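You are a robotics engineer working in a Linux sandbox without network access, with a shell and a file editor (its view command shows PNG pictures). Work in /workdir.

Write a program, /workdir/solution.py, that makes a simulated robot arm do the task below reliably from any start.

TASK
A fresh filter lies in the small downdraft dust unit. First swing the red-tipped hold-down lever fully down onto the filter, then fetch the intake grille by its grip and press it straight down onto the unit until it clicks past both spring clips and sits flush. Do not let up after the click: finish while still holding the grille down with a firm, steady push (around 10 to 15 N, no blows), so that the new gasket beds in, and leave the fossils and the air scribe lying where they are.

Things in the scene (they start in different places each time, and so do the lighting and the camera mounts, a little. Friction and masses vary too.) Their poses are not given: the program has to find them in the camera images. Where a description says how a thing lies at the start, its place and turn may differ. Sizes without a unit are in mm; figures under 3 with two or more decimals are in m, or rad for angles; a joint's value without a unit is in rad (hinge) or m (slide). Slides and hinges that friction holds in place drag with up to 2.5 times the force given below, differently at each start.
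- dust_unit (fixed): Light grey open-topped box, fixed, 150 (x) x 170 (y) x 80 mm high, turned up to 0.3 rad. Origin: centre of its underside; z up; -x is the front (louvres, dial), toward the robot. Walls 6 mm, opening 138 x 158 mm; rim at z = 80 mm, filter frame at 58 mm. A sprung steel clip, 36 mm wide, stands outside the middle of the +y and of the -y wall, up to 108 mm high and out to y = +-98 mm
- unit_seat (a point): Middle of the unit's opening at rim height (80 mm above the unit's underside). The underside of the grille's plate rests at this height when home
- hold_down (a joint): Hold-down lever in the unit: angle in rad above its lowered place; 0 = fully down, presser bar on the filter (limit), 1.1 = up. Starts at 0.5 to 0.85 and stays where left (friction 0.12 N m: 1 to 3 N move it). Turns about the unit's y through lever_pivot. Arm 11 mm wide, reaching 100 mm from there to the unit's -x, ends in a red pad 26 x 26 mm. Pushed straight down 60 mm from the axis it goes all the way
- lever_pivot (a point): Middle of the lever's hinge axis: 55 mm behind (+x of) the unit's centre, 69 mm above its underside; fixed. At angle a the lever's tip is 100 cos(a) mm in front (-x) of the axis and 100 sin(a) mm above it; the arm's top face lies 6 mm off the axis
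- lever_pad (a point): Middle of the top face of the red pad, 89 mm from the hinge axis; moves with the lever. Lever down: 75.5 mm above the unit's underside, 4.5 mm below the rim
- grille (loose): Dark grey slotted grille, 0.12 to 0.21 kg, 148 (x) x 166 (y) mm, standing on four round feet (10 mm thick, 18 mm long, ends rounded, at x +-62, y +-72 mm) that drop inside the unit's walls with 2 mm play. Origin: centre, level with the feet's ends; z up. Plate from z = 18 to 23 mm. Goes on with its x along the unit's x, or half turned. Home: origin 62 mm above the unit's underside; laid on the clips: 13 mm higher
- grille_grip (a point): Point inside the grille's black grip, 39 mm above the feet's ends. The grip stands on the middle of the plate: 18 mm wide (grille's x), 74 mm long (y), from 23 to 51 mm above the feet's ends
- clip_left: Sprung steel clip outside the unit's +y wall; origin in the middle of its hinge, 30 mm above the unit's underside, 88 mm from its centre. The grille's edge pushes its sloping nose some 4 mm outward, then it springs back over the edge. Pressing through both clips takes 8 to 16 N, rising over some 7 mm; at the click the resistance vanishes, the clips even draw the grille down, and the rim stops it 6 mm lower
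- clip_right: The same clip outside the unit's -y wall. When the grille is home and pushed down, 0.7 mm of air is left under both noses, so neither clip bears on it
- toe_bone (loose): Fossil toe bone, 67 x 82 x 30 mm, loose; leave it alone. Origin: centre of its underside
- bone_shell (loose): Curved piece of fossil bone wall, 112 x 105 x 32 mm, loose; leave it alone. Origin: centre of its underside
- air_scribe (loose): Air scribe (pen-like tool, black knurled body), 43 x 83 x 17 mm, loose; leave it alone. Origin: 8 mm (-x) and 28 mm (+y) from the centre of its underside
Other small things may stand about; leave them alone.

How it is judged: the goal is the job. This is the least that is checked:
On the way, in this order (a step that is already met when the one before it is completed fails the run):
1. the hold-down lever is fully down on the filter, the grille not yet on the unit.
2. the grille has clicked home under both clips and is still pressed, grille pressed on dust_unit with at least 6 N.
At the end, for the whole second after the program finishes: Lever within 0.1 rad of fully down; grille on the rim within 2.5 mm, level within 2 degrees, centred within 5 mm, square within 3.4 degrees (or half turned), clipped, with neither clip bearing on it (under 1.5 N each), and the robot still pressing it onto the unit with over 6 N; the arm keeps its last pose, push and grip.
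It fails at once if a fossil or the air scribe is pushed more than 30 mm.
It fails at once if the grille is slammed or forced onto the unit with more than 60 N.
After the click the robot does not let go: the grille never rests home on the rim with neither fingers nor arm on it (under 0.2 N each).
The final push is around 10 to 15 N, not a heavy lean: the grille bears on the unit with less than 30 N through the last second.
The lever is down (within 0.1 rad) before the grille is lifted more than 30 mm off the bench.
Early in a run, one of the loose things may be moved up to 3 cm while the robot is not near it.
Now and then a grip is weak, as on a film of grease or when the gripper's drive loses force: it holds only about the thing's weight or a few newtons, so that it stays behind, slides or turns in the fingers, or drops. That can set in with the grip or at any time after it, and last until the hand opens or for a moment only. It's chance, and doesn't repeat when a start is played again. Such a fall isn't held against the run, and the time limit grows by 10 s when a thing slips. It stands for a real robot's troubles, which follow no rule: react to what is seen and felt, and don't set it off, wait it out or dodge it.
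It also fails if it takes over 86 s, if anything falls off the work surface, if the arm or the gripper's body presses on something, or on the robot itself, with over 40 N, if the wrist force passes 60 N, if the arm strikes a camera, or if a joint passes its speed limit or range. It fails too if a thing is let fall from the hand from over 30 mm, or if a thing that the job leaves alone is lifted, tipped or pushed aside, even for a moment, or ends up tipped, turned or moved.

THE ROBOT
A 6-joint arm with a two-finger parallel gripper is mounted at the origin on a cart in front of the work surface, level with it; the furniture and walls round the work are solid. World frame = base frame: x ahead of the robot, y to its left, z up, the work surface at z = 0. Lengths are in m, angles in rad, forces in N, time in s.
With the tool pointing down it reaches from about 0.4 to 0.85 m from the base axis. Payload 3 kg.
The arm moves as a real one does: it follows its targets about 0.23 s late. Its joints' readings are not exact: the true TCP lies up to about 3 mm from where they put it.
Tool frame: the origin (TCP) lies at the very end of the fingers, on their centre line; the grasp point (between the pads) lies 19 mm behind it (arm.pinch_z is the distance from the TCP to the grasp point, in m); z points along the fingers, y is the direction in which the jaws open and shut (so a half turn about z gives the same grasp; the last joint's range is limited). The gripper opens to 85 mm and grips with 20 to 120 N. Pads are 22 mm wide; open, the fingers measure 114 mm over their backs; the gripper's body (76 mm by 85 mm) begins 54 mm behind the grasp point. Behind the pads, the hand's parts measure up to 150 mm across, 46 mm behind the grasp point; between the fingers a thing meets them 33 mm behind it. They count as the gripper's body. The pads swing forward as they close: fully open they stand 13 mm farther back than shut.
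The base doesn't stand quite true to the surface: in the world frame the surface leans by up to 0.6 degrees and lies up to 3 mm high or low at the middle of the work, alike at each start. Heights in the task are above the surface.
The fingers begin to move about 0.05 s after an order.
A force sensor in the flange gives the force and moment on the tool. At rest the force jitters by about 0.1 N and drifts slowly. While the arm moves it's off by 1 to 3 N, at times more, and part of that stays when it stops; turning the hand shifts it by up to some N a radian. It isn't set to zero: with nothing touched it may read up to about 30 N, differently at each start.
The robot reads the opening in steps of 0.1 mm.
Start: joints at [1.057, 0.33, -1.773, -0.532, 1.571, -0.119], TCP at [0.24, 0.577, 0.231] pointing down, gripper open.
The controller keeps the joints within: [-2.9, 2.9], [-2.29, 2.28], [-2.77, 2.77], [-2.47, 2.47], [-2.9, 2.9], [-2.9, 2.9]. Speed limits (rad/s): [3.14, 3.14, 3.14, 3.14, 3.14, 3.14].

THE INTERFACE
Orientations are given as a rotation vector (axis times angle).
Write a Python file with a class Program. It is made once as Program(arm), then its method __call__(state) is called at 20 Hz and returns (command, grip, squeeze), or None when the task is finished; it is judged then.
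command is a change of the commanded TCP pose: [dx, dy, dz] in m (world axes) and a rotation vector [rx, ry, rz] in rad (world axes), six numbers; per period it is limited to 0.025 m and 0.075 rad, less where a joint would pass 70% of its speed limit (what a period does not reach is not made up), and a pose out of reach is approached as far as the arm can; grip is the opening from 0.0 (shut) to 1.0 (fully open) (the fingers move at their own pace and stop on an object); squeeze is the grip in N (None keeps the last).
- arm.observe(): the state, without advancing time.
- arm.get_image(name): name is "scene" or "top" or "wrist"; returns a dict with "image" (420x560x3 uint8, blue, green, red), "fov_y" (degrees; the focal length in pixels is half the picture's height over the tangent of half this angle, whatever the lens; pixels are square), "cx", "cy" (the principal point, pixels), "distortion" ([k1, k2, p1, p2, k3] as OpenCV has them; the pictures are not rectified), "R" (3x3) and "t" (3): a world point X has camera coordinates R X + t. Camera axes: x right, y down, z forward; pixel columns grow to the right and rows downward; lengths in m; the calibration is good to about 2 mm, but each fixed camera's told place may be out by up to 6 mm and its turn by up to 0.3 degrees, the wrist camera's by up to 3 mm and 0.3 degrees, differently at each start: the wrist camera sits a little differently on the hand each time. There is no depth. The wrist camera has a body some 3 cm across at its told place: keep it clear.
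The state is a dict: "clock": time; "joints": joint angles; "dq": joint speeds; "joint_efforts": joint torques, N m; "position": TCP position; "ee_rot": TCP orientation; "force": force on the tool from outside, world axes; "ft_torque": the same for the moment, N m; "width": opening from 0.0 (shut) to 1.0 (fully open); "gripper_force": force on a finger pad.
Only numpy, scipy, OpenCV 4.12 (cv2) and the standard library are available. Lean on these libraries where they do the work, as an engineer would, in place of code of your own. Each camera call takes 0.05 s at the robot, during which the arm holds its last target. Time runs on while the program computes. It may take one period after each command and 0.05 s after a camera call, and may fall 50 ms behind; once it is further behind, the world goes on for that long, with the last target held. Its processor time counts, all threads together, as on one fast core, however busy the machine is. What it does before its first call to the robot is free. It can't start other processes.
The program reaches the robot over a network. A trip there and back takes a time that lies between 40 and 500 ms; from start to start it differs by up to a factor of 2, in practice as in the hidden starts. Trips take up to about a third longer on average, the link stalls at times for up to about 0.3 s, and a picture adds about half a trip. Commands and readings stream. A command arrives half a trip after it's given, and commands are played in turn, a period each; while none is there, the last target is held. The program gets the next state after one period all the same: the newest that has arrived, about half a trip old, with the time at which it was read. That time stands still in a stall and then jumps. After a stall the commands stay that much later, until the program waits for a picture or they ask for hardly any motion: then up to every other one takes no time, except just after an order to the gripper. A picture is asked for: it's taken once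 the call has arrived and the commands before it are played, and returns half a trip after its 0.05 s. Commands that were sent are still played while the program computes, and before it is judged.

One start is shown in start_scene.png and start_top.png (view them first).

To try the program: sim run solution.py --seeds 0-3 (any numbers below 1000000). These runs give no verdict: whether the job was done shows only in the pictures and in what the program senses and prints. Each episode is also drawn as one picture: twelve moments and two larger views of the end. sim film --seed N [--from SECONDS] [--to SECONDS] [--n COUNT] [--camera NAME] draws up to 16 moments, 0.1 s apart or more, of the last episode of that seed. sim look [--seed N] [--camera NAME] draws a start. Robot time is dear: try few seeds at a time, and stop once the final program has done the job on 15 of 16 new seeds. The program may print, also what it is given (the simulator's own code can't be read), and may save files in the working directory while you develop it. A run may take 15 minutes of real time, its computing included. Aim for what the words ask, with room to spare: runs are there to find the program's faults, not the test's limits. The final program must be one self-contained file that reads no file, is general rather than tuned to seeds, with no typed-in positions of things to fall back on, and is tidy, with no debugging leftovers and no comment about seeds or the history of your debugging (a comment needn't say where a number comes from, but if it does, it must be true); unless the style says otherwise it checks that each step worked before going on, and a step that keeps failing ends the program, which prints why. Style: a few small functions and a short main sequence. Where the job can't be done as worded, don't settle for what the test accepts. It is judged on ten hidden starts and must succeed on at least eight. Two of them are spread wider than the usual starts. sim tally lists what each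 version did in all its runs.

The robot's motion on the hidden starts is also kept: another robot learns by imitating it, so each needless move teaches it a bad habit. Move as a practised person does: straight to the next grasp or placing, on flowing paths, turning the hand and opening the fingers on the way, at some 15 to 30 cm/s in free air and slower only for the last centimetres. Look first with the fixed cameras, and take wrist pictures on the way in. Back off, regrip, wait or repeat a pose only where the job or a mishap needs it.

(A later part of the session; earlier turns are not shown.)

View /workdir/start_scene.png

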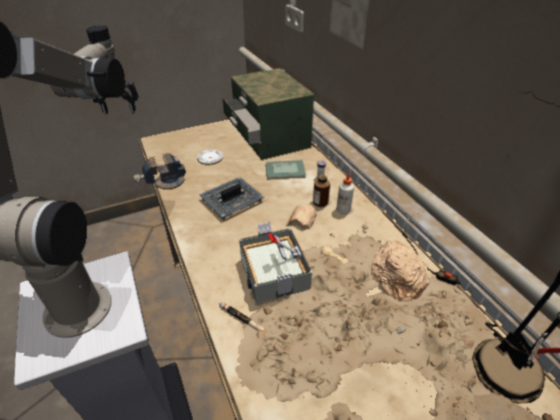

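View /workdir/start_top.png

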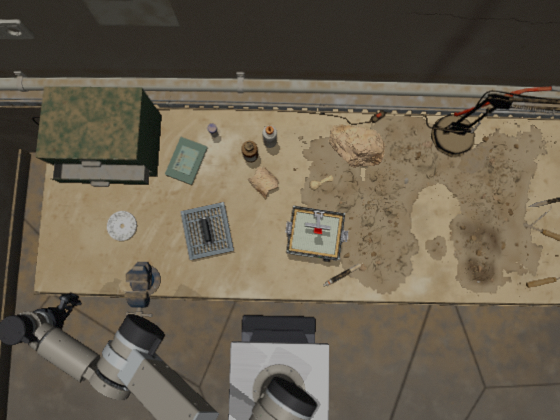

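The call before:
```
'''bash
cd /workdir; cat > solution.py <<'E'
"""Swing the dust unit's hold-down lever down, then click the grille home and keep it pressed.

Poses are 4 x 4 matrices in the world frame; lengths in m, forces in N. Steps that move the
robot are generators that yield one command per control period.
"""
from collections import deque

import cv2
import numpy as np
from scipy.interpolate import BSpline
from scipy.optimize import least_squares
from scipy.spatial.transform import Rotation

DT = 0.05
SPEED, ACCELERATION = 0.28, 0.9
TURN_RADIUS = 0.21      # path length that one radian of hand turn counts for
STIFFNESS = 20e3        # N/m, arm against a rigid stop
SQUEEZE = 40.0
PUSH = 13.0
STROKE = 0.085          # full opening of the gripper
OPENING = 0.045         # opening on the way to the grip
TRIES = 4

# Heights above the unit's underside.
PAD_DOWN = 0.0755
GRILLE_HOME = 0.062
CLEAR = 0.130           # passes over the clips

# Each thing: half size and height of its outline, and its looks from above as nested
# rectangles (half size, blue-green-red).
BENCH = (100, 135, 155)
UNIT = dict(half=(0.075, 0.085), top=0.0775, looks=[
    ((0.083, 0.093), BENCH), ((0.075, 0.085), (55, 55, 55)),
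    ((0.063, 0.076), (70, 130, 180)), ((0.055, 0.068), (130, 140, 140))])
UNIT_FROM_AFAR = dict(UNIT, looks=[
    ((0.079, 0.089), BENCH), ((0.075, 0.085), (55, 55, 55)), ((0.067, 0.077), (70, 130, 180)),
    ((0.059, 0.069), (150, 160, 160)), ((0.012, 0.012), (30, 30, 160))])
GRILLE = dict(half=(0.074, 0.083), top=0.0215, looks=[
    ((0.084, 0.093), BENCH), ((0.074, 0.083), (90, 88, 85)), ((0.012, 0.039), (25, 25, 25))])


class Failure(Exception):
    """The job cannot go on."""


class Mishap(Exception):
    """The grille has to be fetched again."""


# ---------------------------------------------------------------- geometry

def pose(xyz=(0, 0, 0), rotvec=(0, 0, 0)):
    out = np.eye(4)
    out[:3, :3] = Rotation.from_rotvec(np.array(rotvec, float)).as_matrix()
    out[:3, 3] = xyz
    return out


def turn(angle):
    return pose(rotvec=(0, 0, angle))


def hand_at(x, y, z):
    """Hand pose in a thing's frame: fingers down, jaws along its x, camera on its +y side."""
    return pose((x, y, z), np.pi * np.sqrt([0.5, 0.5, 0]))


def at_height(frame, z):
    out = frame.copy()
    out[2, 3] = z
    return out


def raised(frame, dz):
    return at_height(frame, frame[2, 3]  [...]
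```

View /workdir/m.png

```text
seed 1: ran (27.02 s, 0.24 s of it while the program computed)
  peaks (forces smoothed over 0.04 s; joint_speed as a share of its limit): {'wrist_N': 24.8, 'joint_speed': 0.27}
  printed:
    Done: the grille is home and pressed.
    id 25.0583 [610.  69.  -2.]
seed 2: ran (25.35 s, 0.14 s of it while the program computed)
  peaks (forces smoothed over 0.04 s; joint_speed as a share of its limit): {'wrist_N': 29.78, 'joint_speed': 0.31}
  printed:
    Gave up: the push does not settle
    id 23.6833 [481.  -3.  -5.]
seed 1 drawn, picture: /workdir/pics/film_6_1.png
seed 2 drawn, picture: /workdir/pics/film_6_2.png
2 run
== d/r_1799215417525344064.pkl unit [481.4  -2.9  -4.7][ 0.0  0.0 -5.6] off 1.6
  fit U [484.3  26.9  -4.4][ 0.   0.  -5.6] 0.58
  fit U [481.4  -2.7  -4.5][ 0.   0.  -5.5] 0.72
  fit U [481.4  -2.9  -4.7][ 0.   0.  -5.6] 0.65
  fit G [555.5 306.6  -3.1][ 0.  -0.3 -6.6] 0.93
  fit G [555.5 306.6  -3.1][ 0.   0.  -6.6] 0.93
  fit G [491.8  35.6 117.1][ 0.1 -0.7 -5.2] 0.62
  fit G [492.   35.5 117.1][ 0.   0.  -5.1] 0.62
 lower_lever/glide@0.0 lower_lever@4.5 look_at_grille@6.7 grasp/glide@8.3 grasp/hold@9.4 grasp@9.5 carry@10.1 seat/glide@12.0 seat/press_through@12.8 seat/bed_in@14.5 end@22.5
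inhand [-0.2  1.1 26.6][179.9   0.1  90.1]
12.57 seat/glide         cmd 30.63 pos [ 2.0 15.1 55.1] F [ 0.1  0.4 -0.5] M(Ncm) [-12.3   2.8  -2.7] w 17.2 g 42
12.67 seat/glide         cmd 22.04 pos [ 1.7 13.2 54.8] F [-0.1 -0.0  0.1] M(Ncm) [ 2.3 -1.7 -1.0] w 17.2 g 42
12.78 seat/press_through cmd 19.30 pos [ 2.3  9.3 53.9] F [0.5 1.4 0.9] M(Ncm) [-26.9   8.1  -0.1] w 17.2 g 42
12.87 seat/press_through cmd 17.90 pos [ 1.9  5.5 47.5] F [-0.1  0.9  0.7] M(Ncm) [-18.1  -3.1  -2.1] w 17.2 g 42
12.97 seat/press_through cmd 16.50 pos [ 1.7  2.3 37.5] F [-0.2  0.1 -0.5] M(Ncm) [-2.1 -3.4  0.1] w 17.2 g 42
13.06 seat/press_through cmd 15.10 pos [ 1.5  1.1 31.2] F [ 0.7 -0.1  0.0] M(Ncm) [ 4.0 15.4 -1.5] w 17.2 g 42
13.18 seat/press_through cmd 13.70 pos [ 1.0  0.4 24.8] F [-0.1 -0.1  0.4] M(Ncm) [ 2.2 -4.3 -1.1] w 17.2 g 42
13.27 seat/press_through cmd 12.30 pos [ 0.7  0.4 21.4] F [-0.1  0.7  0.3] M(Ncm) [-13.9  -1.6  -0.5] w 17.2 g 42
13.33 seat/press_through cmd 10.90 pos [ 0.5  0.4 19.6] F [ 0.2 -0.2  0.1] M(Ncm) [ 6.5  4.3 -0.8] w 17.2 g 42
13.44 seat/press_through cmd 9.50 pos [ 0.3  0.3 17.4] F [-0.1 -0.3  0.2] M(Ncm) [ 4.4 -4.0 -1.3] w 17.2 g 42
13.57 seat/press_through cmd 8.10 pos [ 0.2  0.3 15.3] F [-0.4  0.4 -0.0] M(Ncm) [ -8.4 -11.6  -0.2] w 17.2 g 42
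13.68 seat/press_through cmd 6.70 pos [ 0.3  0.1 13.7] F [ 0.7 -2.0  2.5] M(Ncm) [ 6.9 17.6  1.1] w 17.2 g 42
13.75 seat/press_through cmd 5.30 pos [ 0.4 -0.0 12.9] F [ 0.0 -0.1  5.1] M(Ncm) [-0.9  7.2 -0.5] w 17.2 g 43
13.84 seat/press_through cmd 3.90 pos [ 0.6 -0.0 11.7] F [ 0.9 -0.6  6.6] M(Ncm) [10.4 18.2 -0.8] w 17.2 g 43
13.97 seat/press_through cmd 2.50 pos [ 0.6 -0.0 10.2] F [-0.2  0.2  8.9] M(Ncm) [-4.5  1.6  1.6] w 17.2 g 43
14.07 seat/press_through cmd 1.10 pos [ 0.8 -0.1  9.0] F [-0.2 -0.1 11.0] M(Ncm) [2.7 4.6 0.5] w 17.2 g 44
14.18 seat/press_through cmd 1.00 pos [ 1.0 -0.1  7.8] F [ 0.6  0.0 12.4] M(Ncm) [-2.7 18.9 -1.2] w 17.2 g 44
14.25 seat/press_through cmd 1.00 pos [ 0.7 -0.0  6.4] F [ 1.4 -0.2  3.7] M(Ncm) [ 0.5 13.2 -0.9] w 17.2 g 43
14.38 seat/press_through cmd 1.00 pos [-0.9  0.0  3.1] F [ 0.6 -0.7 -7.9] M(Ncm) [9.1 4.5 0.1] w 17.2 g 41
14.47 seat/bed_in        cmd 0.72 pos [-0.6  0.0  2.2] F [-0.4  0.1 -5.9] M(Ncm) [-7.0  2.0 -1.5] w 17.2 g 41
14.57 seat/bed_in        cmd 0.49 pos [-0.1 -0.0  2.0] F [-0.1  0.1 -0.6] M(Ncm) [-12.3  -0.3  -0.5] w 17.2 g 42
14.65 seat/bed_in        cmd 0.43 pos [ 0.1 -0.0  1.9] F [0.6 0.2 0.3] M(Ncm) [-6.5 10.1  0.9] w 17.2 g 42
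14.76 seat/bed_in        cmd 0.39 pos [ 0.1 -0.0  1.8] F [0.3 0.3 0.0] M(Ncm) [-5.8  7.1 -0.0] w 17.2 g 42
14.86 seat/bed_in        cmd 0.37 pos [ 0.2 -0.0  1.5] F [-0.1  0.4  0.2] M(Ncm) [-8.7 -3.2 -0.1] w 17.2 g 42
14.98 seat/bed_in        cmd 0.37 pos [ 0.2 -0.0  1.3] F [-0.1  0.4  0.3] M(Ncm) [-6.4 -1.6 -0.1] w 17.2 g 42
15.05 seat/bed_in        cmd 0.36 pos [ 0.2 -0.0  1.2] F [0.1 0.7 0.2] M(Ncm) [-14.7   0.2  -0.8] w 17.2 g 42
15.18 seat/bed_in        cmd 0.17 pos [ 0.2 -0.0  1.1] F [-0.4  0.7 -0.0] M(Ncm) [-13.0  -9.3   0.8] w 17.2 g 42
15.27 seat/bed_in        cmd -0.00 pos [ 0.2 -0.0  1.1] F [-0.2  0.4  0.2] M(Ncm) [-9.7 -7.3 -1.0] w 17.2 g 42
15.37 seat/bed_in        cmd -0.11 pos [ 0.2 -0.0  1.0] F [-0.1  0.6  0.3] M(Ncm) [-12.7  -3.0  -0.8] w 17.2 g 42
15.47 seat/bed_in        cmd -0.18 pos [ 0.2 -0.0  1.0] F [-0.2  0.6  0.6] M(Ncm) [-11.1  -5.9  -0.4] w 17.2 g 42
15.57 seat/bed_in        cmd -0.21 pos [ 0.2 -0.0  0.9] F [-0.6  0.8  0.5] M(Ncm) [-16.7 -13.9  -1.3] w 17.2 g 42
15.66 seat/bed_in        cmd -0.24 pos [ 0.3 -0.0  0.8] F [-0.4  0.7  0.4] M(Ncm) [-13.9 -10.9   1.0] w 17.2 g 42
15.78 seat/bed_in        cmd -0.28 pos [ 0.3 -0.0  0.7] F [-0.2  0.6  0.2] M(Ncm) [-11.9  -5.3  -2.1] w 17.2 g 42
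15.88 seat/bed_in        cmd -0.40 pos [ 0.3 -0.0  0.6] F [-0.8  0.8  0.4] M(Ncm) [-16.9 -16.5  -0.4] w 17.2 g 42
15.97 seat/bed_in        cmd -0.53 pos [-0.2  0.0  0.2] F [-0.0  0.1  0.6] M(Ncm) [-1.3 -0.1 -2.4] w 17.2 g 42
16.06 seat/bed_in        cmd -0.62 pos [-0.3  0.0  0.1] F [-0.1  0.2  2.1] M(Ncm) [ -5.4 -13.1  -1.1] w 17.2 g 42
16.15 seat/bed_in        cmd -0.66 pos [-0.3  0.0  0.0] F [0.1 0.1 2.8] M(Ncm) [ -2.5 -17.9  -3.0] w 17.2 g 42
16.26 seat/bed_in        cmd -0.74 pos [-0.2  0.0  0.1] F [-0.1 -0.0  1.3] M(Ncm) [ 2.1 -2.5 -2.1] w 17.2 g 42
16.38 seat/bed_in        cmd -0.72 pos [-0.1  0.0  0.0] F [-1.6  0.1  4.5] M(Ncm) [ 0.9 -6.8 -2.4] w 17.2 g 43
16.48 seat/bed_in        cmd -0.69 pos [-0.1 -0.0  0.0] F [-1.8  0.2  6.3] M(Ncm) [ 1.8  5.5 -0.1] w 17.2 g 43
16.58 seat/bed_in        cmd -0.68 pos [-0.0  0.0  0.0] F [-2.9  0.3  8.6] M(Ncm) [-2.9 -1.2 -1.6] w 17.2 g 43
16.66 seat/bed_in        cmd -0.73 pos [ 0.0 -0.0  0.0] F [-2.7  0.5  9.0] M(Ncm) [-5.8  6.0  0.5] w 17.2 g 43
16.77 seat/bed_in        cmd -0.78 pos [ 0.0 -0.0  0.0] F [-2.9  0.3  9.0] M(Ncm) [-1.9  5.4 -0.2] w 17.2 g 43
16.79 seat/bed_in        cmd -0.84 pos [0.0 0.0 0.0] F [-3.0  0.2  9.0] M(Ncm) [ 2.1  2.8 -0.1] w 17.2 g 43
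16.98 seat/bed_in        cmd -0.89 pos [ 0.0 -0.0  0.0] F [-3.1  0.1  9.0] M(Ncm) [ 1.1  1.5 -0.6] w 17.2 g 43
17.07 seat/bed_in        cmd -0.90 pos [ 0.0 -0.0  0.0] F [-3.2  0.4  8.7] M(Ncm) [-4.1 -1.2 -1.5] w 17.2 g 43
17.14 seat/bed_in        cmd -0.90 pos [0.0 0.0 0.0] F [-2.9  0.3  8.9] M(Ncm) [-4.1  5.1 -1.4] w 17.2 g 43
17.27 seat/bed_in        cmd -0.90 pos [ 0.0 -0.0  0.0] F [-3.2  0.1  8.9] M(Ncm) [ 2.3 -2.1 -2.7] w 17.2 g 43
17.38 seat/bed_in        cmd -0.93 pos [ 0.0 -0.0  0.0] F [-3.3  0.2  8.8] M(Ncm) [-0.6 -3.1  0.5] w 17.2 g 43
17.48 seat/bed_in        cmd -0.96 pos [ 0.0 -0.0  0.0] F [-3.1  0.3  8.8] M(Ncm) [-2.9  0.2 -1.5] w 17.2 g 43
17.57 seat/bed_in        cmd -1.01 pos [ 0.0 -0.0  0.0] F [-3.1  0.2  8.9] M(Ncm) [-0.4  1.0  0.1] w 17.2 g 43
17.66 seat/bed_in        cmd -1.06 pos [ 0.0 -0.0  0.0] F [-3.1  0.1  8.8] M(Ncm) [ 1.7 -0.8 -1.2] w 17.2 g 43
17.77 seat/bed_in        cmd -1.08 pos [ 0.0 -0.0  0.0] F [-2.9  0.2  8.7] M(Ncm) [-1.0  3.6  0.4] w 17.2 g 43
17.88 seat/bed_in        cmd -1.09 pos [ 0.0 -0.0  0.0] F [-3.2  0.1  8.8] M(Ncm) [ 2.7 -0.2  0.6] w 17.2 g 43
17.96 seat/bed_in        cmd -1.08 pos [ 0.1 -0.0  0.0] F [-3.7  0.2 10.6] M(Ncm) [ 4.3 -0.4 -0.8] w 17.2 g 44
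18.07 seat/bed_in        cmd -0.99 pos [ 0.3 -0.0 -0.0] F [-4.8  0.2 14.2] M(Ncm) [ 4.8  8.7 -0.4] w 17.2 g 44
18.17 seat/bed_in        cmd -0.94 pos [ 0.3 -0.0 -0.0] F [-5.0  0.4 14.9] M(Ncm) [-1.4 12.1  0.2] w 17.2 g 44
18.27 seat/bed_in        cmd -0.92 pos [ 0.3 -0.0 -0.0] F [-5.7  0.6 15.3] M(Ncm) [-3.3  3.6 -0.5] w 17.2 g 44
18.38 seat/bed_in        cmd -0.93 pos [ 0.3 -0.0 -0.0] F [-5.3  0.6 15.3] M(Ncm) [-5.1 12.2 -0.8] w 17.2 g 44
18.46 seat/bed_in        cmd -0.95 pos [ 0.3 -0.0 -0.0] F [-5.2  0.4 15.4] M(Ncm) [-1.8 13.1  0.9] w 17.2 g 44
18.57 seat/bed_in        cmd -0.97 pos [ 0.3 -0.0 -0.0] F [-5.4  0.5 15.4] M(Ncm) [-4.7  6.7  0.9] w 17.2 g 44
18.68 seat/bed_in        cmd -0.95 pos [ 0.3 -0.0 -0.0] F [-5.3  0.5 15.1] M(Ncm) [-2.4 10.9 -0.2] w 17.2 g 44
18.78 seat/bed_in        cmd -0.90 pos [ 0.3 -0.0 -0.0] F [-5.3  0.5 15.4] M(Ncm) [-6.3 12.1  0.8] w 17.2 g 44
18.88 seat/bed_in        cmd -0.86 pos [ 0.3 -0.0 -0.0] F [-5.3  0.5 15.3] M(Ncm) [-1.7 10.9  0.7] w 17.2 g 44
18.94 seat/bed_in        cmd -0.83 pos [ 0.3 -0.0 -0.0] F [-5.3  0.6 15.4] M(Ncm) [-6.4  9.0 -0.2] w 17.2 g 44
18.97 seat/bed_in        cmd -0.83 pos [ 0.3 -0.0 -0.0] F [-5.3  0.8 15.4] M(Ncm) [-8.8 11.7 -0.8] w 17.2 g 44
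19.18 seat/bed_in        cmd -0.83 pos [ 0.3 -0.0 -0.0] F [-5.7  0.7 15.5] M(Ncm) [-6.9  2.7  0.9] w 17.2 g 44
19.26 seat/bed_in        cmd -0.84 pos [ 0.3 -0.0 -0.0] F [-5.5  0.5 15.4] M(Ncm) [-1.2 10.6  0.5] w 17.2 g 44
19.38 seat/bed_in        cmd -0.83 pos [ 0.3 -0.0 -0.0] F [-5.4  0.6 15.3] M(Ncm) [-7.1  8.5 -0.2] w 17.2 g 44
19.46 seat/bed_in        cmd -0.80 pos [ 0.3 -0.0 -0.0] F [-5.2  0.6 15.4] M(Ncm) [-4.7 13.6  0.9] w 17.2 g 44
19.56 seat/bed_in        cmd -0.77 pos [ 0.3 -0.0 -0.0] F [-5.5  0.7 15.2] M(Ncm) [-8.3  8.1  0.1] w 17.2 g 44
19.68 seat/bed_in        cmd -0.74 pos [ 0.3 -0.0  0.0] F [-5.6  0.5 15.2] M(Ncm) [-3.3  4.8  0.7] w 17.2 g 44
19.77 seat/bed_in        cmd -0.72 pos [ 0.3 -0.0 -0.0] F [-5.3  0.8 15.5] M(Ncm) [-9.4 12.7  0.2] w 17.2 g 44
19.88 seat/bed_in        cmd -0.72 pos [ 0.3 -0.0 -0.0] F [-5.5  0.8 15.4] M(Ncm) [-8.2  8.6 -0.3] w 17.2 g 44
19.96 seat/bed_in        cmd -0.72 pos [ 0.3 -0.0 -0.0] F [-5.4  0.8 15.4] M(Ncm) [-8.4  9.2  0.8] w 17.2 g 44
20.07 seat/bed_in        cmd -0.71 pos [ 0.3 -0.0 -0.0] F [-5.3  0.7 15.5] M(Ncm) [-8.5 10.9 -0.9] w 17.2 g 44
20.18 seat/bed_in        cmd -0.69 pos [ 0.3 -0.0 -0.0] F [-5.5  0.6 15.2] M(Ncm) [-7.2  7.3  0.4] w 17.2 g 44
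20.27 seat/bed_in        cmd -0.67 pos [ 0.3 -0.0 -0.0] F [-5.5  0.6 15.3] M(Ncm) [-5.5  9.0  1.1] w 17.2 g 44
20.37 seat/bed_in        cmd -0.64 pos [ 0.3 -0.0 -0.0] F [-5.7  0.6 15.3] M(Ncm) [-6.0  3.5  0.7] w 17.2 g 44
20.48 seat/bed_in        cmd -0.62 pos [ 0.3 -0.0 -0.0] F [-5.4  0.5 15.3] M(Ncm) [-2.2  8.6 -0.2] w 17.2 g 44
20.57 seat/bed_in        cmd -0.62 pos [ 0.3 -0.0 -0.0] F [-5.3  0.7 15.2] M(Ncm) [-8.1 12.1  0.6] w 17.2 g 44
20.66 seat/bed_in        cmd -0.61 pos [ 0.3 -0.0 -0.0] F [-5.4  0.5 15.1] M(Ncm) [-4.3  9.5  0.5] w 17.2 g 44
20.77 seat/bed_in        cmd -0.60 pos [ 0.3 -0.0 -0.0] F [-5.3  0.6 15.2] M(Ncm) [-4.9 13.1  0.1] w 17.2 g 44
20.87 seat/bed_in        cmd -0.59 pos [ 0.3 -0.0 -0.0] F [-5.4  0.4 15.3] M(Ncm) [-1.5  8.3  1.7] w 17.2 g 44
20.96 seat/bed_in        cmd -0.57 pos [ 0.3 -0.0 -0.0] F [-5.4  0.4 15.4] M(Ncm) [-2.9 11.9 -1.5] w 17.2 g 44
21.06 seat/bed_in        cmd -0.54 pos [ 0.3 -0.0 -0.0] F [-5.4  0.8 15.2] M(Ncm) [-9.6 10.1  0.7] w 17.2 g 44
21.16 seat/bed_in        cmd -0.53 pos [ 0.3 -0.0 -0.0] F [-5.5  0.8 15.1] M(Ncm) [-9.5  9.3  1.3] w 17.2 g 44
21.28 seat/bed_in        cmd -0.51 pos [ 0.3 -0.0 -0.0] F [-5.7  0.5 15.2] M(Ncm) [-4.4  5.4  0.4] w 17.2 g 44
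21.37 seat/bed_in        cmd -0.51 pos [ 0.3 -0.0 -0.0] F [-5.7  0.5 15.0] M(Ncm) [-5.3  3.2  2.6] w 17.2 g 44
21.48 seat/bed_in        cmd -0.50 pos [ 0.3 -0.0 -0.0] F [-5.6  0.7 15.2] M(Ncm) [-7.5  6.3 -0.3] w 17.2 g 44
21.56 seat/bed_in        cmd -0.48 pos [ 0.3 -0.0 -0.0] F [-5.7  0.6 15.2] M(Ncm) [-7.1  5.6  0.1] w 17.2 g 44
21.67 seat/bed_in        cmd -0.46 pos [ 0.3 -0.0 -0.0] F [-5.8  0.7 15.7] M(Ncm) [-7.3  2.0  0.8] w 17.2 g 44
21.76 seat/bed_in        cmd -0.44 pos [ 0.3 -0.0 -0.0] F [-5.3  0.8 15.2] M(Ncm) [-11.3  10.4   1.1] w 17.2 g 44
21.88 seat/bed_in        cmd -0.42 pos [ 0.3 -0.0 -0.0] F [-5.2  0.5 15.4] M(Ncm) [-0.8 14.6  0.8] w 17.2 g 44
21.95 seat/bed_in        cmd -0.41 pos [ 0.3 -0.0 -0.0] F [-5.4  0.7 15.1] M(Ncm) [-7.4 11.4  0.5] w 17.2 g 44
22.07 seat/bed_in        cmd -0.40 pos [ 0.3 -0.0 -0.0] F [-5.4  0.4 15.4] M(Ncm) [-3.0 10.1  0.6] w 17.2 g 44
22.16 seat/bed_in        cmd -0.39 pos [ 0.3 -0.0 -0.0] F [-5.7  0.3 15.1] M(Ncm) [0.3 3.0 0.7] w 17.2 g 44
22.27 seat/bed_in        cmd -0.37 pos [ 0.3 -0.0 -0.0] F [-5.6  0.5 15.6] M(Ncm) [-3.8  6.0  1.6] w 17.2 g 44
22.38 seat/bed_in        cmd -0.36 pos [ 0.3 -0.0 -0.0] F [-5.5  0.4 15.1] M(Ncm) [-0.5  8.8  1.0] w 17.2 g 44
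22.48 end                cmd -0.35 pos [ 0.3 -0.0 -0.0] F [-5.5  0.5 15.4] M(Ncm) [-3.2  7.6  1.3] w 17.2 g 44
22.57 end                cmd -0.35 pos [ 0.3 -0.0 -0.0] F [-5.5  0.4 15.2] M(Ncm) [-2.2  7.4  0.5] w 17.2 g 44
22.68 end                cmd -0.35 pos [ 0.3 -0.0  0.0] F [-5.2  0.4 15.2] M(Ncm) [ 0.2 14.6 -0.1] w 17.2 g 44
22.77 end                cmd -0.35 pos [ 0.3 -0.0 -0.0] F [-5.3  0.2 15.3] M(Ncm) [ 3.1  9.6 -0.0] w 17.2 g 44
22.88 end                cmd -0.35 pos [ 0.3 -0.0 -0.0] F [-5.6  0.7 15.1] M(Ncm) [-6.0  5.5  1.9] w 17.2 g 44
22.98 end                cmd -0.35 pos [ 0.3 -0.0 -0.0] F [-5.3  0.5 15.6] M(Ncm) [-3.8 13.9  0.4] w 17.2 g 44
23.05 end                cmd -0.35 pos [ 0.3 -0.0 -0.0] F [-5.7  0.5 15.5] M(Ncm) [-3.5  4.8  0.4] w 17.2 g 44
23.18 end                cmd -0.35 pos [ 0.3 -0.0 -0.0] F [-5.4  0.6 15.2] M(Ncm) [-3.6  8.3 -1.6] w 17.2 g 44
23.26 end                cmd -0.35 pos [ 0.3 -0.0 -0.0] F [-5.7  0.5 15.3] M(Ncm) [-3.1  4.7 -0.0] w 17.2 g 44
23.35 end                cmd -0.35 pos [ 0.3 -0.0 -0.0] F [-5.5  0.5 15.4] M(Ncm) [-0.8  8.6  0.4] w 17.2 g 44
23.48 end                cmd -0.35 pos [ 0.3 -0.0 -0.0] F [-5.7  0.4 15.4] M(Ncm) [0.5 3.2 1.0] w 17.2 g 44
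23.56 end                cmd -0.35 pos [ 0.3 -0.0 -0.0] F [-5.5  0.2 15.4] M(Ncm) [4.5 8.8 0.2] w 17.2 g 44
23.68 end                cmd -0.35 pos [ 0.3 -0.0 -0.0] F [-5.5  0.5 15.5] M(Ncm) [-3.7  8.8 -1.7] w 17.2 g 44
2.98 lower_lever/glide      [496.9  25.8 195.9] [446.4 133.3 210.1] [-0.1  0.5  0.0] 0.0 0
3.04 lower_lever/glide      [503.5  11.5 192.7] [452.9 116.5 207.1] [-0.8  0.5  0.0] 0.0 0
3.17 lower_lever/glide      [507.9   2.0 189.1] [468.3  83.6 204.0] [0.0 0.0 0.0] 0.0 0
3.27 lower_lever/glide      [509.6  -1.7 185.1] [478.2  62.4 201.5] [-0.6  0.4 -0.1] 0.0 0
3.38 lower_lever/glide      [508.9  -1.8 182.9] [488.9  39.0 198.1] [-0.3  0.6 -0.2] 0.0 0
3.79 lower_lever/glide      [505.3  -2.4 172.2] [507.7   0.8 186.8] [-0.7  1.0  0.3] 0.0 0
3.90 lower_lever/glide      [498.2  -3.3 153.3] [508.7  -0.7 186.0] [-0.6  1.1  0.3] 0.0 0
3.99 lower_lever/glide      [482.6  -2.8 132.1] [509.3  -1.3 185.5] [-0.5  1.3 -0.2] 0.0 0
4.09 lower_lever/glide      [467.6  -1.3 114.5] [511.5  -2.2 185.3] [0.6 0.7 1.7] 0.0 0
4.17 lower_lever/glide      [459.1  -0.5  98.2] [509.6  -2.7 179.0] [-1.3  0.9  1.0] 0.0 0
4.27 lower_lever/glide      [455.2  -0.1  85.1] [505.0  -3.3 166.4] [1.3 0.7 0.0] 0.0 0
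4.39 lower_lever/glide      [453.3   0.1  76.8] [492.1  -3.2 144.2] [-0.8  0.6  0.0] 0.0 0
4.50 lower_lever            [452.9   0.1  74.7] [479.3  -2.5 125.0] [-3.0  2.6  6.8] -0.0 2
5.07 lower_lever            [452.9   0.1  74.7] [455.1  -0.1  77.3] [2.4 0.1 2.3] -0.0 1
5.17 lower_lever            [452.9   0.1  74.5] [454.2   0.0  76.3] [ 2.9 -0.1  2.5] -0.0 1
< truncated lines 151-269 >
...[-4.0 -6.8  7.0] M(Ncm) [60.8 10.8 19.0] w 17.2 g 42
18.60 seat/bed_in        cmd -0.79 pos [ 0.0 -0.8  0.4] F [-4.4 -6.7  7.1] M(Ncm) [59.3 10.7 19.0] w 17.2 g 42
18.68 seat/bed_in        cmd -0.85 pos [ 0.0 -0.8  0.4] F [-4.4 -6.9  7.0] M(Ncm) [68.5 10.3 20.3] w 17.2 g 42
18.80 seat/bed_in        cmd -0.89 pos [ 0.0 -0.8  0.4] F [-4.4 -7.1  7.1] M(Ncm) [69.8 12.1 21.0] w 17.2 g 42
18.87 seat/bed_in        cmd -0.91 pos [ 0.0 -0.8  0.4] F [-4.2 -7.2  7.4] M(Ncm) [72.9 16.1 18.7] w 17.2 g 42
19.00 seat/bed_in        cmd -0.91 pos [ 0.0 -0.8  0.4] F [-4.5 -7.3  7.6] M(Ncm) [75.1 15.1 19.6] w 17.2 g 43
19.09 seat/bed_in        cmd -0.92 pos [ 0.1 -0.8  0.3] F [-4.6 -7.5  7.9] M(Ncm) [79.9 14.2 20.6] w 17.2 g 43
19.22 seat/bed_in        cmd -0.95 pos [ 0.1 -0.8  0.3] F [-5.0 -7.8  8.3] M(Ncm) [87.3 13.1 19.3] w 17.2 g 43
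19.29 seat/bed_in        cmd -0.99 pos [ 0.1 -0.8  0.3] F [-4.7 -7.5  8.3] M(Ncm) [84.9 20.2 19.7] w 17.2 g 43
19.42 seat/bed_in        cmd -1.04 pos [ 0.1 -0.8  0.3] F [-4.9 -7.7  8.5] M(Ncm) [87.5 18.3 21.7] w 17.2 g 43
19.52 seat/bed_in        cmd -1.08 pos [ 0.1 -0.9  0.3] F [-5.1 -7.9  8.8] M(Ncm) [91.5 17.0 19.5] w 17.2 g 43
19.61 seat/bed_in        cmd -1.10 pos [ 0.1 -0.8  0.3] F [-5.0 -7.7  8.9] M(Ncm) [89.3 15.9 20.1] w 17.2 g 43
19.63 seat/bed_in        cmd -1.11 pos [ 0.1 -0.9  0.3] F [-5.1 -7.7  8.6] M(Ncm) [86.6 16.9 19.7] w 17.2 g 43
19.81 seat/bed_in        cmd -1.12 pos [ 0.1 -0.9  0.2] F [-5.5 -8.2  9.2] M(Ncm) [97.3 11.8 19.6] w 17.2 g 43
19.89 seat/bed_in        cmd -1.14 pos [ 0.2 -0.9  0.2] F [-5.3 -7.8  9.0] M(Ncm) [90.4 15.2 19.4] w 17.2 g 43
20.02 seat/bed_in        cmd -1.16 pos [ 0.2 -0.9  0.2] F [-5.2 -7.8  9.4] M(Ncm) [95.0 17.0 20.0] w 17.2 g 43
20.07 seat/bed_in        cmd -1.20 pos [ 0.2 -0.9  0.2] F [-5.6 -8.1  9.4] M(Ncm) [100.4  10.5  20.0] w 17.2 g 43
20.20 seat/bed_in        cmd -1.22 pos [ 0.2 -0.9  0.2] F [-5.5 -7.9  9.9] M(Ncm) [95.2 15.4 19.8] w 17.2 g 43
20.29 seat/bed_in        cmd -1.25 pos [ 0.2 -0.9  0.2] F [-5.6 -7.8  9.5] M(Ncm) [93.2 16.0 20.8] w 17.2 g 43
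20.38 seat/bed_in        cmd -1.27 pos [ 0.2 -0.9  0.2] F [-5.9 -8.2  9.8] M(Ncm) [101.8  10.8  22.3] w 17.2 g 43
20.50 seat/bed_in        cmd -1.28 pos [ 0.2 -0.9  0.2] F [-5.8 -8.1  9.8] M(Ncm) [99.7 17.1 18.6] w 17.2 g 43
20.62 seat/bed_in        cmd -1.29 pos [ 0.2 -0.9  0.1] F [-6.0 -8.3 10.1] M(Ncm) [103.6  12.9  18.9] w 17.2 g 43
20.68 seat/bed_in        cmd -1.30 pos [ 0.2 -0.9  0.1] F [-5.8 -8.4 10.2] M(Ncm) [106.7  17.4  19.3] w 17.2 g 43
20.76 seat/bed_in        cmd -1.32 pos [ 0.2 -0.9  0.1] F [-6.2 -8.3 10.6] M(Ncm) [104.3  12.3  20.2] w 17.2 g 43
20.92 seat/bed_in        cmd -1.34 pos [ 0.2 -0.9  0.1] F [-6.3 -8.3 10.4] M(Ncm) [106.9  12.8  20.0] w 17.2 g 43
21.01 seat/bed_in        cmd -1.36 pos [ 0.2 -0.9  0.1] F [-6.3 -8.4 10.5] M(Ncm) [109.3  13.3  20.8] w 17.2 g 43
21.11 seat/bed_in        cmd -1.37 pos [ 0.2 -0.9  0.1] F [-6.4 -8.7 10.6] M(Ncm) [116.7  10.9  19.6] w 17.2 g 43
21.21 seat/bed_in        cmd -1.38 pos [ 0.2 -0.9  0.1] F [-6.0 -8.6 10.9] M(Ncm) [114.2  16.5  20.6] w 17.2 g 43
21.30 seat/bed_in        cmd -1.39 pos [ 0.2 -0.9  0.1] F [-6.2 -8.5 10.8] M(Ncm) [111.8  14.6  21.8] w 17.2 g 43
21.33 seat/bed_in        cmd -1.40 pos [ 0.2 -0.9  0.1] F [-6.2 -8.5 11.0] M(Ncm) [110.8  14.9  19.1] w 17.2 g 43
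21.48 seat/bed_in        cmd -1.41 pos [ 0.3 -0.9  0.1] F [-6.1 -8.4 11.2] M(Ncm) [110.7  21.3  18.7] w 17.2 g 43
21.61 seat/bed_in        cmd -1.42 pos [ 0.3 -0.9  0.0] F [-6.3 -8.6 11.4] M(Ncm) [114.5  15.7  20.2] w 17.2 g 43
21.72 seat/bed_in        cmd -1.44 pos [ 0.3 -0.9  0.0] F [-6.3 -8.6 11.0] M(Ncm) [115.2  15.6  20.3] w 17.2 g 43
21.81 seat/bed_in        cmd -1.45 pos [ 0.3 -0.9  0.0] F [-6.3 -8.9 11.5] M(Ncm) [120.9  14.0  21.1] w 17.2 g 43
21.91 seat/bed_in        cmd -1.46 pos [ 0.3 -0.9  0.0] F [-6.3 -8.7 11.1] M(Ncm) [115.8  15.4  21.1] w 17.2 g 43
21.98 seat/bed_in        cmd -1.47 pos [ 0.3 -0.9  0.0] F [-6.4 -8.5 11.3] M(Ncm) [114.4  17.2  20.6] w 17.2 g 43
22.11 seat/bed_in        cmd -1.48 pos [ 0.3 -0.9  0.0] F [-6.4 -8.5 11.4] M(Ncm) [115.1  18.5  21.7] w 17.2 g 43
22.21 seat/bed_in        cmd -1.49 pos [ 0.3 -0.9  0.0] F [-6.2 -8.6 11.4] M(Ncm) [116.1  19.6  19.6] w 17.2 g 43
22.28 seat/bed_in        cmd -1.49 pos [ 0.3 -0.9  0.0] F [-6.4 -8.7 11.5] M(Ncm) [117.8  17.0  20.0] w 17.2 g 43
22.37 seat/bed_in        cmd -1.50 pos [ 0.3 -0.9  0.0] F [-6.2 -8.5 11.7] M(Ncm) [115.3  19.5  21.2] w 17.2 g 43
22.51 seat/bed_in        cmd -1.51 pos [ 0.3 -0.9 -0.0] F [-6.5 -8.5 11.6] M(Ncm) [114.4  17.6  22.1] w 17.2 g 43
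22.61 seat/bed_in        cmd -1.51 pos [ 0.3 -0.9 -0.0] F [-6.4 -8.6 12.0] M(Ncm) [118.4  19.7  20.0] w 17.2 g 43
22.70 seat/bed_in        cmd -1.52 pos [ 0.3 -0.9 -0.0] F [-6.8 -8.7 11.9] M(Ncm) [119.5  13.1  18.6] w 17.2 g 43
22.81 seat/bed_in        cmd -1.53 pos [ 0.3 -0.9 -0.0] F [-6.1 -8.6 11.9] M(Ncm) [116.0  23.7  19.7] w 17.2 g 43
22.86 seat/bed_in        cmd -1.53 pos [ 0.3 -0.9 -0.0] F [-6.2 -8.4 12.2] M(Ncm) [113.9  21.0  20.9] w 17.2 g 43
23.02 seat/bed_in        cmd -1.54 pos [ 0.3 -1.0 -0.0] F [-6.2 -8.4 12.0] M(Ncm) [113.8  22.6  17.5] w 17.2 g 43
23.12 seat/bed_in        cmd -1.54 pos [ 0.3 -0.9 -0.0] F [-6.2 -8.7 12.2] M(Ncm) [121.0  22.1  20.4] w 17.2 g 43
23.70 seat/hold          cmd -1.54 pos [ 0.3 -1.0 -0.0] F [-6.5 -8.3 12.2] M(Ncm) [112.5  20.9  18.3] w 17.2 g 43
23.82 seat/hold          cmd -1.54 pos [ 0.3 -1.0 -0.0] F [-6.2 -8.8 12.4] M(Ncm) [123.5  26.8  19.2] w 17.2 g 43
23.92 end                cmd -1.54 pos [ 0.3 -1.0 -0.0] F [-6.6 -8.6 12.3] M(Ncm) [119.3  19.4  20.0] w 17.2 g 43
24.00 end                cmd -1.54 pos [ 0.3 -1.0 -0.0] F [-6.3 -8.3 12.4] M(Ncm) [112.4  23.9  18.5] w 17.2 g 43
24.10 end                cmd -1.54 pos [ 0.3 -1.0 -0.0] F [-6.7 -8.7 12.5] M(Ncm) [121.9  17.0  19.9] w 17.2 g 43
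24.18 end                cmd -1.54 pos [ 0.3 -1.0 -0.0] F [-6.5 -8.4 12.3] M(Ncm) [114.5  21.7  20.3] w 17.2 g 43
24.30 end                cmd -1.54 pos [ 0.3 -1.0 -0.0] F [-6.4 -8.6 12.6] M(Ncm) [119.6  24.5  20.3] w 17.2 g 43
24.42 end                cmd -1.54 pos [ 0.3 -0.9 -0.0] F [-6.4 -8.4 12.3] M(Ncm) [114.1  23.9  20.5] w 17.2 g 43
24.52 end                cmd -1.54 pos [ 0.3 -1.0 -0.0] F [-6.4 -8.2 12.2] M(Ncm) [111.4  23.6  20.2] w 17.2 g 43
24.61 end                cmd -1.54 pos [ 0.3 -1.0 -0.0] F [-6.3 -8.7 12.5] M(Ncm) [120.6  26.1  20.3] w 17.2 g 43
24.72 end                cmd -1.54 pos [ 0.3 -1.0 -0.0] F [-6.3 -8.3 12.3] M(Ncm) [110.6  23.9  18.9] w 17.2 g 43
24.82 end                cmd -1.54 pos [ 0.3 -1.0 -0.0] F [-6.3 -8.4 12.2] M(Ncm) [117.3  24.2  18.5] w 17.2 g 43
24.88 end                cmd -1.54 pos [ 0.3 -1.0 -0.0] F [-6.5 -8.7 12.3] M(Ncm) [119.6  22.6  19.5] w 17.2 g 43
25.01 end                cmd -1.54 pos [ 0.3 -1.0 -0.0] F [-6.2 -8.8 12.3] M(Ncm) [123.0  28.1  20.3] w 17.2 g 43
3.33 lower_lever/glide      [605.8 111.0 196.6] [513.3 226.4 211.9] [-1.9 -0.8 -1.3] 0.0 0
3.42 lower_lever/glide      [615.9  98.1 193.4] [528.1 207.7 210.3] [ 0.1  0.1 -0.2] 0.0 0
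3.48 lower_lever/glide      [622.9  89.2 189.9] [536.2 197.5 209.4] [0.0 0.0 0.0] 0.0 0
3.55 lower_lever/glide      [626.4  84.8 185.9] [548.6 182.0 207.9] [-0.5  0.2 -0.6] 0.0 0
3.73 lower_lever/glide      [626.3  84.1 182.8] [577.4 146.3 204.1] [ 0.4  0.2 -1.1] 0.0 0
4.31 lower_lever/glide      [625.2  81.3 172.0] [624.3  86.6 187.0] [-0.2 -0.1 -0.4] 0.0 0
4.42 lower_lever/glide      [622.2  76.2 152.7] [625.4  85.5 186.1] [-0.9 -0.5 -0.4] 0.0 0
4.50 lower_lever/glide      [608.8  68.3 132.2] [625.9  85.1 185.8] [-0.5 -0.6  0.1] 0.0 0
4.60 lower_lever/glide      [595.9  62.6 114.7] [626.3  84.7 185.4] [-0.7 -0.4 -0.0] 0.0 0
4.71 lower_lever/glide      [588.8  59.4  98.7] [628.4  83.8 184.5] [-0.4 -0.4 -0.7] 0.0 0
4.78 lower_lever/glide      [585.6  58.0  86.2] [629.1  82.6 181.1] [0.2 0.2 2.1] 0.0 0
4.91 lower_lever/glide      [584.0  57.3  78.5] [625.6  77.8 162.9] [-0.3 -0.7 -0.6] 0.0 0
5.01 lower_lever            [583.7  57.2  77.2] [619.4  73.0 148.5] [ 0.3 -0.0  0.6] 0.0 0
5.58 lower_lever            [583.7  57.2  77.2] [586.7  57.6  82.1] [ 1.2 -0.3  1.8] -0.0 1
5.68 lower_lever            [583.7  57.2  77.2] [585.5  57.4  79.9] [1.4 0.0 1.7] -0.0 1
5.80 lower_lever            [583.7  57.2  77.0] [584.7  57.3  78.8] [ 1.7 -0.7  2.0] -0.0 1
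5.91 lower_lever            [583.7  57.2  76.6] [584.3  57.3  78.3] [ 1.3 -0.1  1.7] -0.0 1
6.00 lower_lever            [583.7  57.2  76.3] [584.1  57.3  78.1] [ 0.5 -0.6  2.0] -0.0 1
6.09 lower_lever            [583.7  57.2  76.1] [584.0  57.3  77.9] [ 1.3 -0.5  1.8] -0.0 1
6.19 lower_lever            [583.7  57.2  76.0] [583.9  57.4  77.8] [ 0.9 -1.0  1.5] -0.0 1
6.30 lower_lever            [583.7  57.2  75.7] [583.7  57.4  77.5] [ 0.7 -0.5  1.5] -0.0 1
6.38 lower_lever            [583.7  57.2  75.5] [583.8  57.4  77.3] [-1.4 -0.6  1.6] -0.0 1
6.48 lower_lever            [583.7  57.2  75.2] [583.7  57.4  77.0] [-0.5 -0.8  1.6] 0.0 1
6.59 lower_lever            [583.7  57.2  75.0] [583.7  57.4  76.8] [-0.6 -0.9  1.8] 0.0 1
6.68 lower_lever            [583.7  57.2  74.8] [583.7  57.4  76.6] [-1.1 -1.0  1.9] 0.0 1
6.80 lower_lever            [583.7  57.2  74.6] [583.7  57.4  76.4] [-1.3 -1.0  1.8] 0.0 1
6.89 lower_lever            [583.7  57.2  74.4] [583.7  57.4  76.2] [-1.7 -1.3  2.2] 0.0 1
7.01 lower_lever            [583.7  57.2  74.1] [583.7  57.4  75.9] [-1.4 -1.4  2.5] 0.0 1
7.10 lower_lever            [583.7  57.2  73.9] [583.7  57.4  75.7] [-1.5 -1.4  2.1] 0.0 1
7.18 lower_lever            [583.7  57.2  73.7] [583.8  57.4  75.5] [-2.0 -1.3  2.0] 0.0 1
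7.28 lower_lever            [583.7  57.2  73.5] [583.8  57.4  75.3] [-1.9 -1.3  2.3] 0.0 1
7.39 lower_lever            [583.7  57.2  73.3] [583.8  57.4  75.1] [-2.4 -1.5  2.4] 0.0 1
7.46 lower_lever            [583.7  57.2  73.2] [583.9  57.4  75.0] [-2.5 -1.2  2.6] 0.0 1
7.59 lower_lever            [583.7  57.2  72.9] [583.9  57.4  74.7] [-2.8 -0.9  2.4] 0.0 1
7.69 lower_lever            [583.7  57.2  72.7] [583.9  57.4  74.5] [-2.4 -0.9  2.2] 0.0 1
7.78 lower_lever            [583.7  57.2  72.5] [583.9  57.4  74.3] [-2.4 -1.1  2.6] 0.0 1
7.88 lower_lever            [583.7  57.2  72.3] [584.0  57.4  74.1] [-2.1 -0.9  2.7] 0.0 1
8.00 lower_lever            [583.7  57.2  72.1] [584.0  57.4  73.9] [-1.9 -0.9  2.9] 0.0 1
8.08 lower_lever            [583.7  57.2  72.0] [583.9  57.4  73.8] [ 1.6 -0.5  2.6] 0.0 1
8.21 lower_lever            [583.7  57.2  71.7] [583.8  57.4  73.5] [ 1.4 -0.5  4.0] 0.0 2
8.29 lower_lever            [583.7  57.2  71.7] [583.9  57.4  73.5] [-1.4 -0.9  7.5] 0.0 3
8.40 look_at_grille         [583.7  57.2  78.4] [584.0  57.4  73.4] [-5.1 -1.4 11.3] 0.0 5
8.49 look_at_grille         [583.5  58.1  94.1] [584.0  57.4  73.3] [-8.1 -1.7 14.1] 0.0 7
8.57 look_at_grille         [582.5  62.4 118.4] [584.1  57.4  73.2] [-11.5  -2.3  16.9] 0.0 8
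8.68 look_at_grille         [579.0  77.1 140.3] [584.1  57.4  73.2] [-14.9  -2.5  20.3] 0.0 10
8.78 look_at_grille         [573.1 102.0 142.6] [584.1  57.4  73.2] [-15.6  -2.5  20.2] -0.0 10
8.86 look_at_grille         [567.1 127.3 141.3] [584.0  57.4  73.8] [-0.6 -0.7  0.5] 0.0 0
9.01 look_at_grille         [561.1 152.5 139.6] [580.4  57.5  86.2] [ 0.4 -0.8 -2.1] 9.5 0
9.10 look_at_grille         [555.1 177.7 137.8] [579.0  59.3 102.0] [-0.7 -2.2 -0.7] 23.2 0
9.20 look_at_grille         [549.1 203.0 136.0] [577.2  70.1 119.2] [ 0.7 -1.1  1.1] 38.1 0
9.22 look_at_grille         [543.1 228.2 134.0] [576.4  74.1 122.3] [ 1.3 -0.8  0.5] 41.8 0
9.39 look_at_grille         [537.5 251.9 132.2] [568.9 108.7 132.2] [-0.6 -0.7 -0.7] 45.0 0
9.47 look_at_grille         [532.9 271.3 130.6] [564.7 128.5 133.1] [-0.5 -0.5 -0.1] 45.0 0
9.60 look_at_grille         [529.3 286.5 129.4] [557.0 158.7 133.2] [-0.6  0.5 -0.7] 45.0 0
9.68 look_at_grille         [526.7 297.2 128.6] [552.8 178.8 134.4] [ 0.5 -0.5  0.8] 45.0 0
9.78 look_at_grille         [525.3 303.3 128.1] [547.4 201.2 133.4] [-0.1 -0.6  0.4] 45.0 0
9.91 grasp/glide            [526.2 302.8 126.3] [541.4 226.6 131.5] [-0.6  0.0 -0.1] 45.0 0
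10.52 grasp/glide            [531.3 298.4 117.5] [525.6 301.7 128.5] [-0.0  1.1 -0.0] 45.0 0
10.62 grasp/glide            [540.1 290.9 101.3] [525.4 303.1 128.5] [ 0.2  0.7 -1.0] 45.0 0
10.72 grasp/glide            [550.0 282.3  79.1] [525.3 303.6 128.6] [-0.4  0.6 -0.4] 45.0 0
10.82 grasp/glide            [552.6 280.0  58.1] [525.3 303.8 128.5] [ 0.0  0.9 -0.1] 45.0 0
10.92 grasp/glide            [552.6 280.0  41.2] [524.9 303.6 125.8] [-0.3  1.6  0.4] 45.0 0
11.03 grasp/glide            [552.6 280.0  29.2] [526.5 302.9 119.1] [-1.0  1.9  0.2] 45.0 0
11.12 grasp/glide            [552.6 280.0  22.3] [532.4 298.9 110.9] [-0.4  1.4  0.4] 45.0 0
11.19 grasp/hold             [552.6 280.0  21.7] [537.4 294.8 101.8] [-1.1  1.6  1.2] 45.0 0
11.30 grasp                  [552.6 280.0  21.7] [544.6 288.6  82.8] [-0.3  2.2  0.4] 45.0 0
11.43 grasp                  [552.6 280.0  21.7] [549.0 284.5  58.4] [-1.2  0.9 -1.1] 45.0 0
11.53 grasp                  [552.6 280.0  21.7] [550.0 283.4  44.2] [-0.3  0.7 -0.7] 45.0 0
11.63 grasp                  [552.6 280.0  21.7] [550.5 282.6  32.2] [-1.2  1.4 -0.4] 45.0 0
11.73 grasp                  [552.6 280.0  21.7] [551.3 281.9  26.5] [-0.1  1.5 -0.9] 35.5 0
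11.83 grasp                  [552.6 280.0  21.7] [551.9 281.3  24.0] [0.5 1.7 1.7] 20.6 2
11.92 carry                  [552.6 280.0  28.5] [552.7 281.2  23.8] [-2.8  1.7  8.3] 17.2 43
12.00 carry                  [552.6 279.9  44.2] [553.1 281.1  23.7] [-3.0  0.7 11.2] 17.2 43
12.10 carry                  [552.8 279.4  69.0] [553.3 281.2  23.7] [-3.8  0.8 13.1] 17.2 44
12.23 carry                  [553.1 278.1  96.9] [553.4 281.2  23.6] [-3.7  0.8 13.7] 17.2 44
12.32 carry                  [553.8 275.7 124.8] [553.4 281.2  23.7] [-3.1  1.1 13.6] 17.2 44
12.43 carry                  [555.2 270.3 152.2] [553.5 281.1  24.6] [-0.9  1.4 -1.4] 17.2 42
12.53 carry                  [560.5 249.9 164.0] [553.4 280.8  33.7] [-0.8  1.5 -2.5] 17.2 42
12.55 carry                  [566.7 226.3 162.8] [553.7 280.8  37.5] [ 0.3  1.3 -2.0] 17.2 42
12.72 carry                  [572.4 204.3 161.3] [553.2 279.4  72.8] [-1.3  0.7 -1.7] 17.2 42
12.82 carry                  [578.0 183.1 159.8] [554.1 278.1  96.3] [ 0.4  1.6 -1.9] 17.2 42
12.93 carry                  [583.5 162.1 158.1] [555.6 274.1 124.8] [-0.2  3.0 -0.2] 17.2 42
13.03 carry                  [589.2 140.5 155.5] [559.1 261.3 145.5] [-0.9  2.5  0.2] 17.2 42
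13.12 carry                  [594.3 121.0 152.2] [563.9 246.5 154.3] [-1.0  2.7 -0.9] 17.2 42
13.22 carry                  [598.6 104.5 148.3] [572.3 224.9 161.1] [ 1.0  1.7 -0.8] 17.2 42
13.32 carry                  [602.0  91.7 144.3] [577.3 205.5 161.6] [ 0.6  2.5 -1.1] 17.2 42
13.40 carry                  [604.2  83.0 140.8] [581.1 187.6 160.2] [-0.3  0.0 -1.6] 17.2 42
13.50 carry                  [605.1  79.8 139.2] [585.5 166.2 158.1] [-1.1  1.2 -2.1] 17.2 42
```

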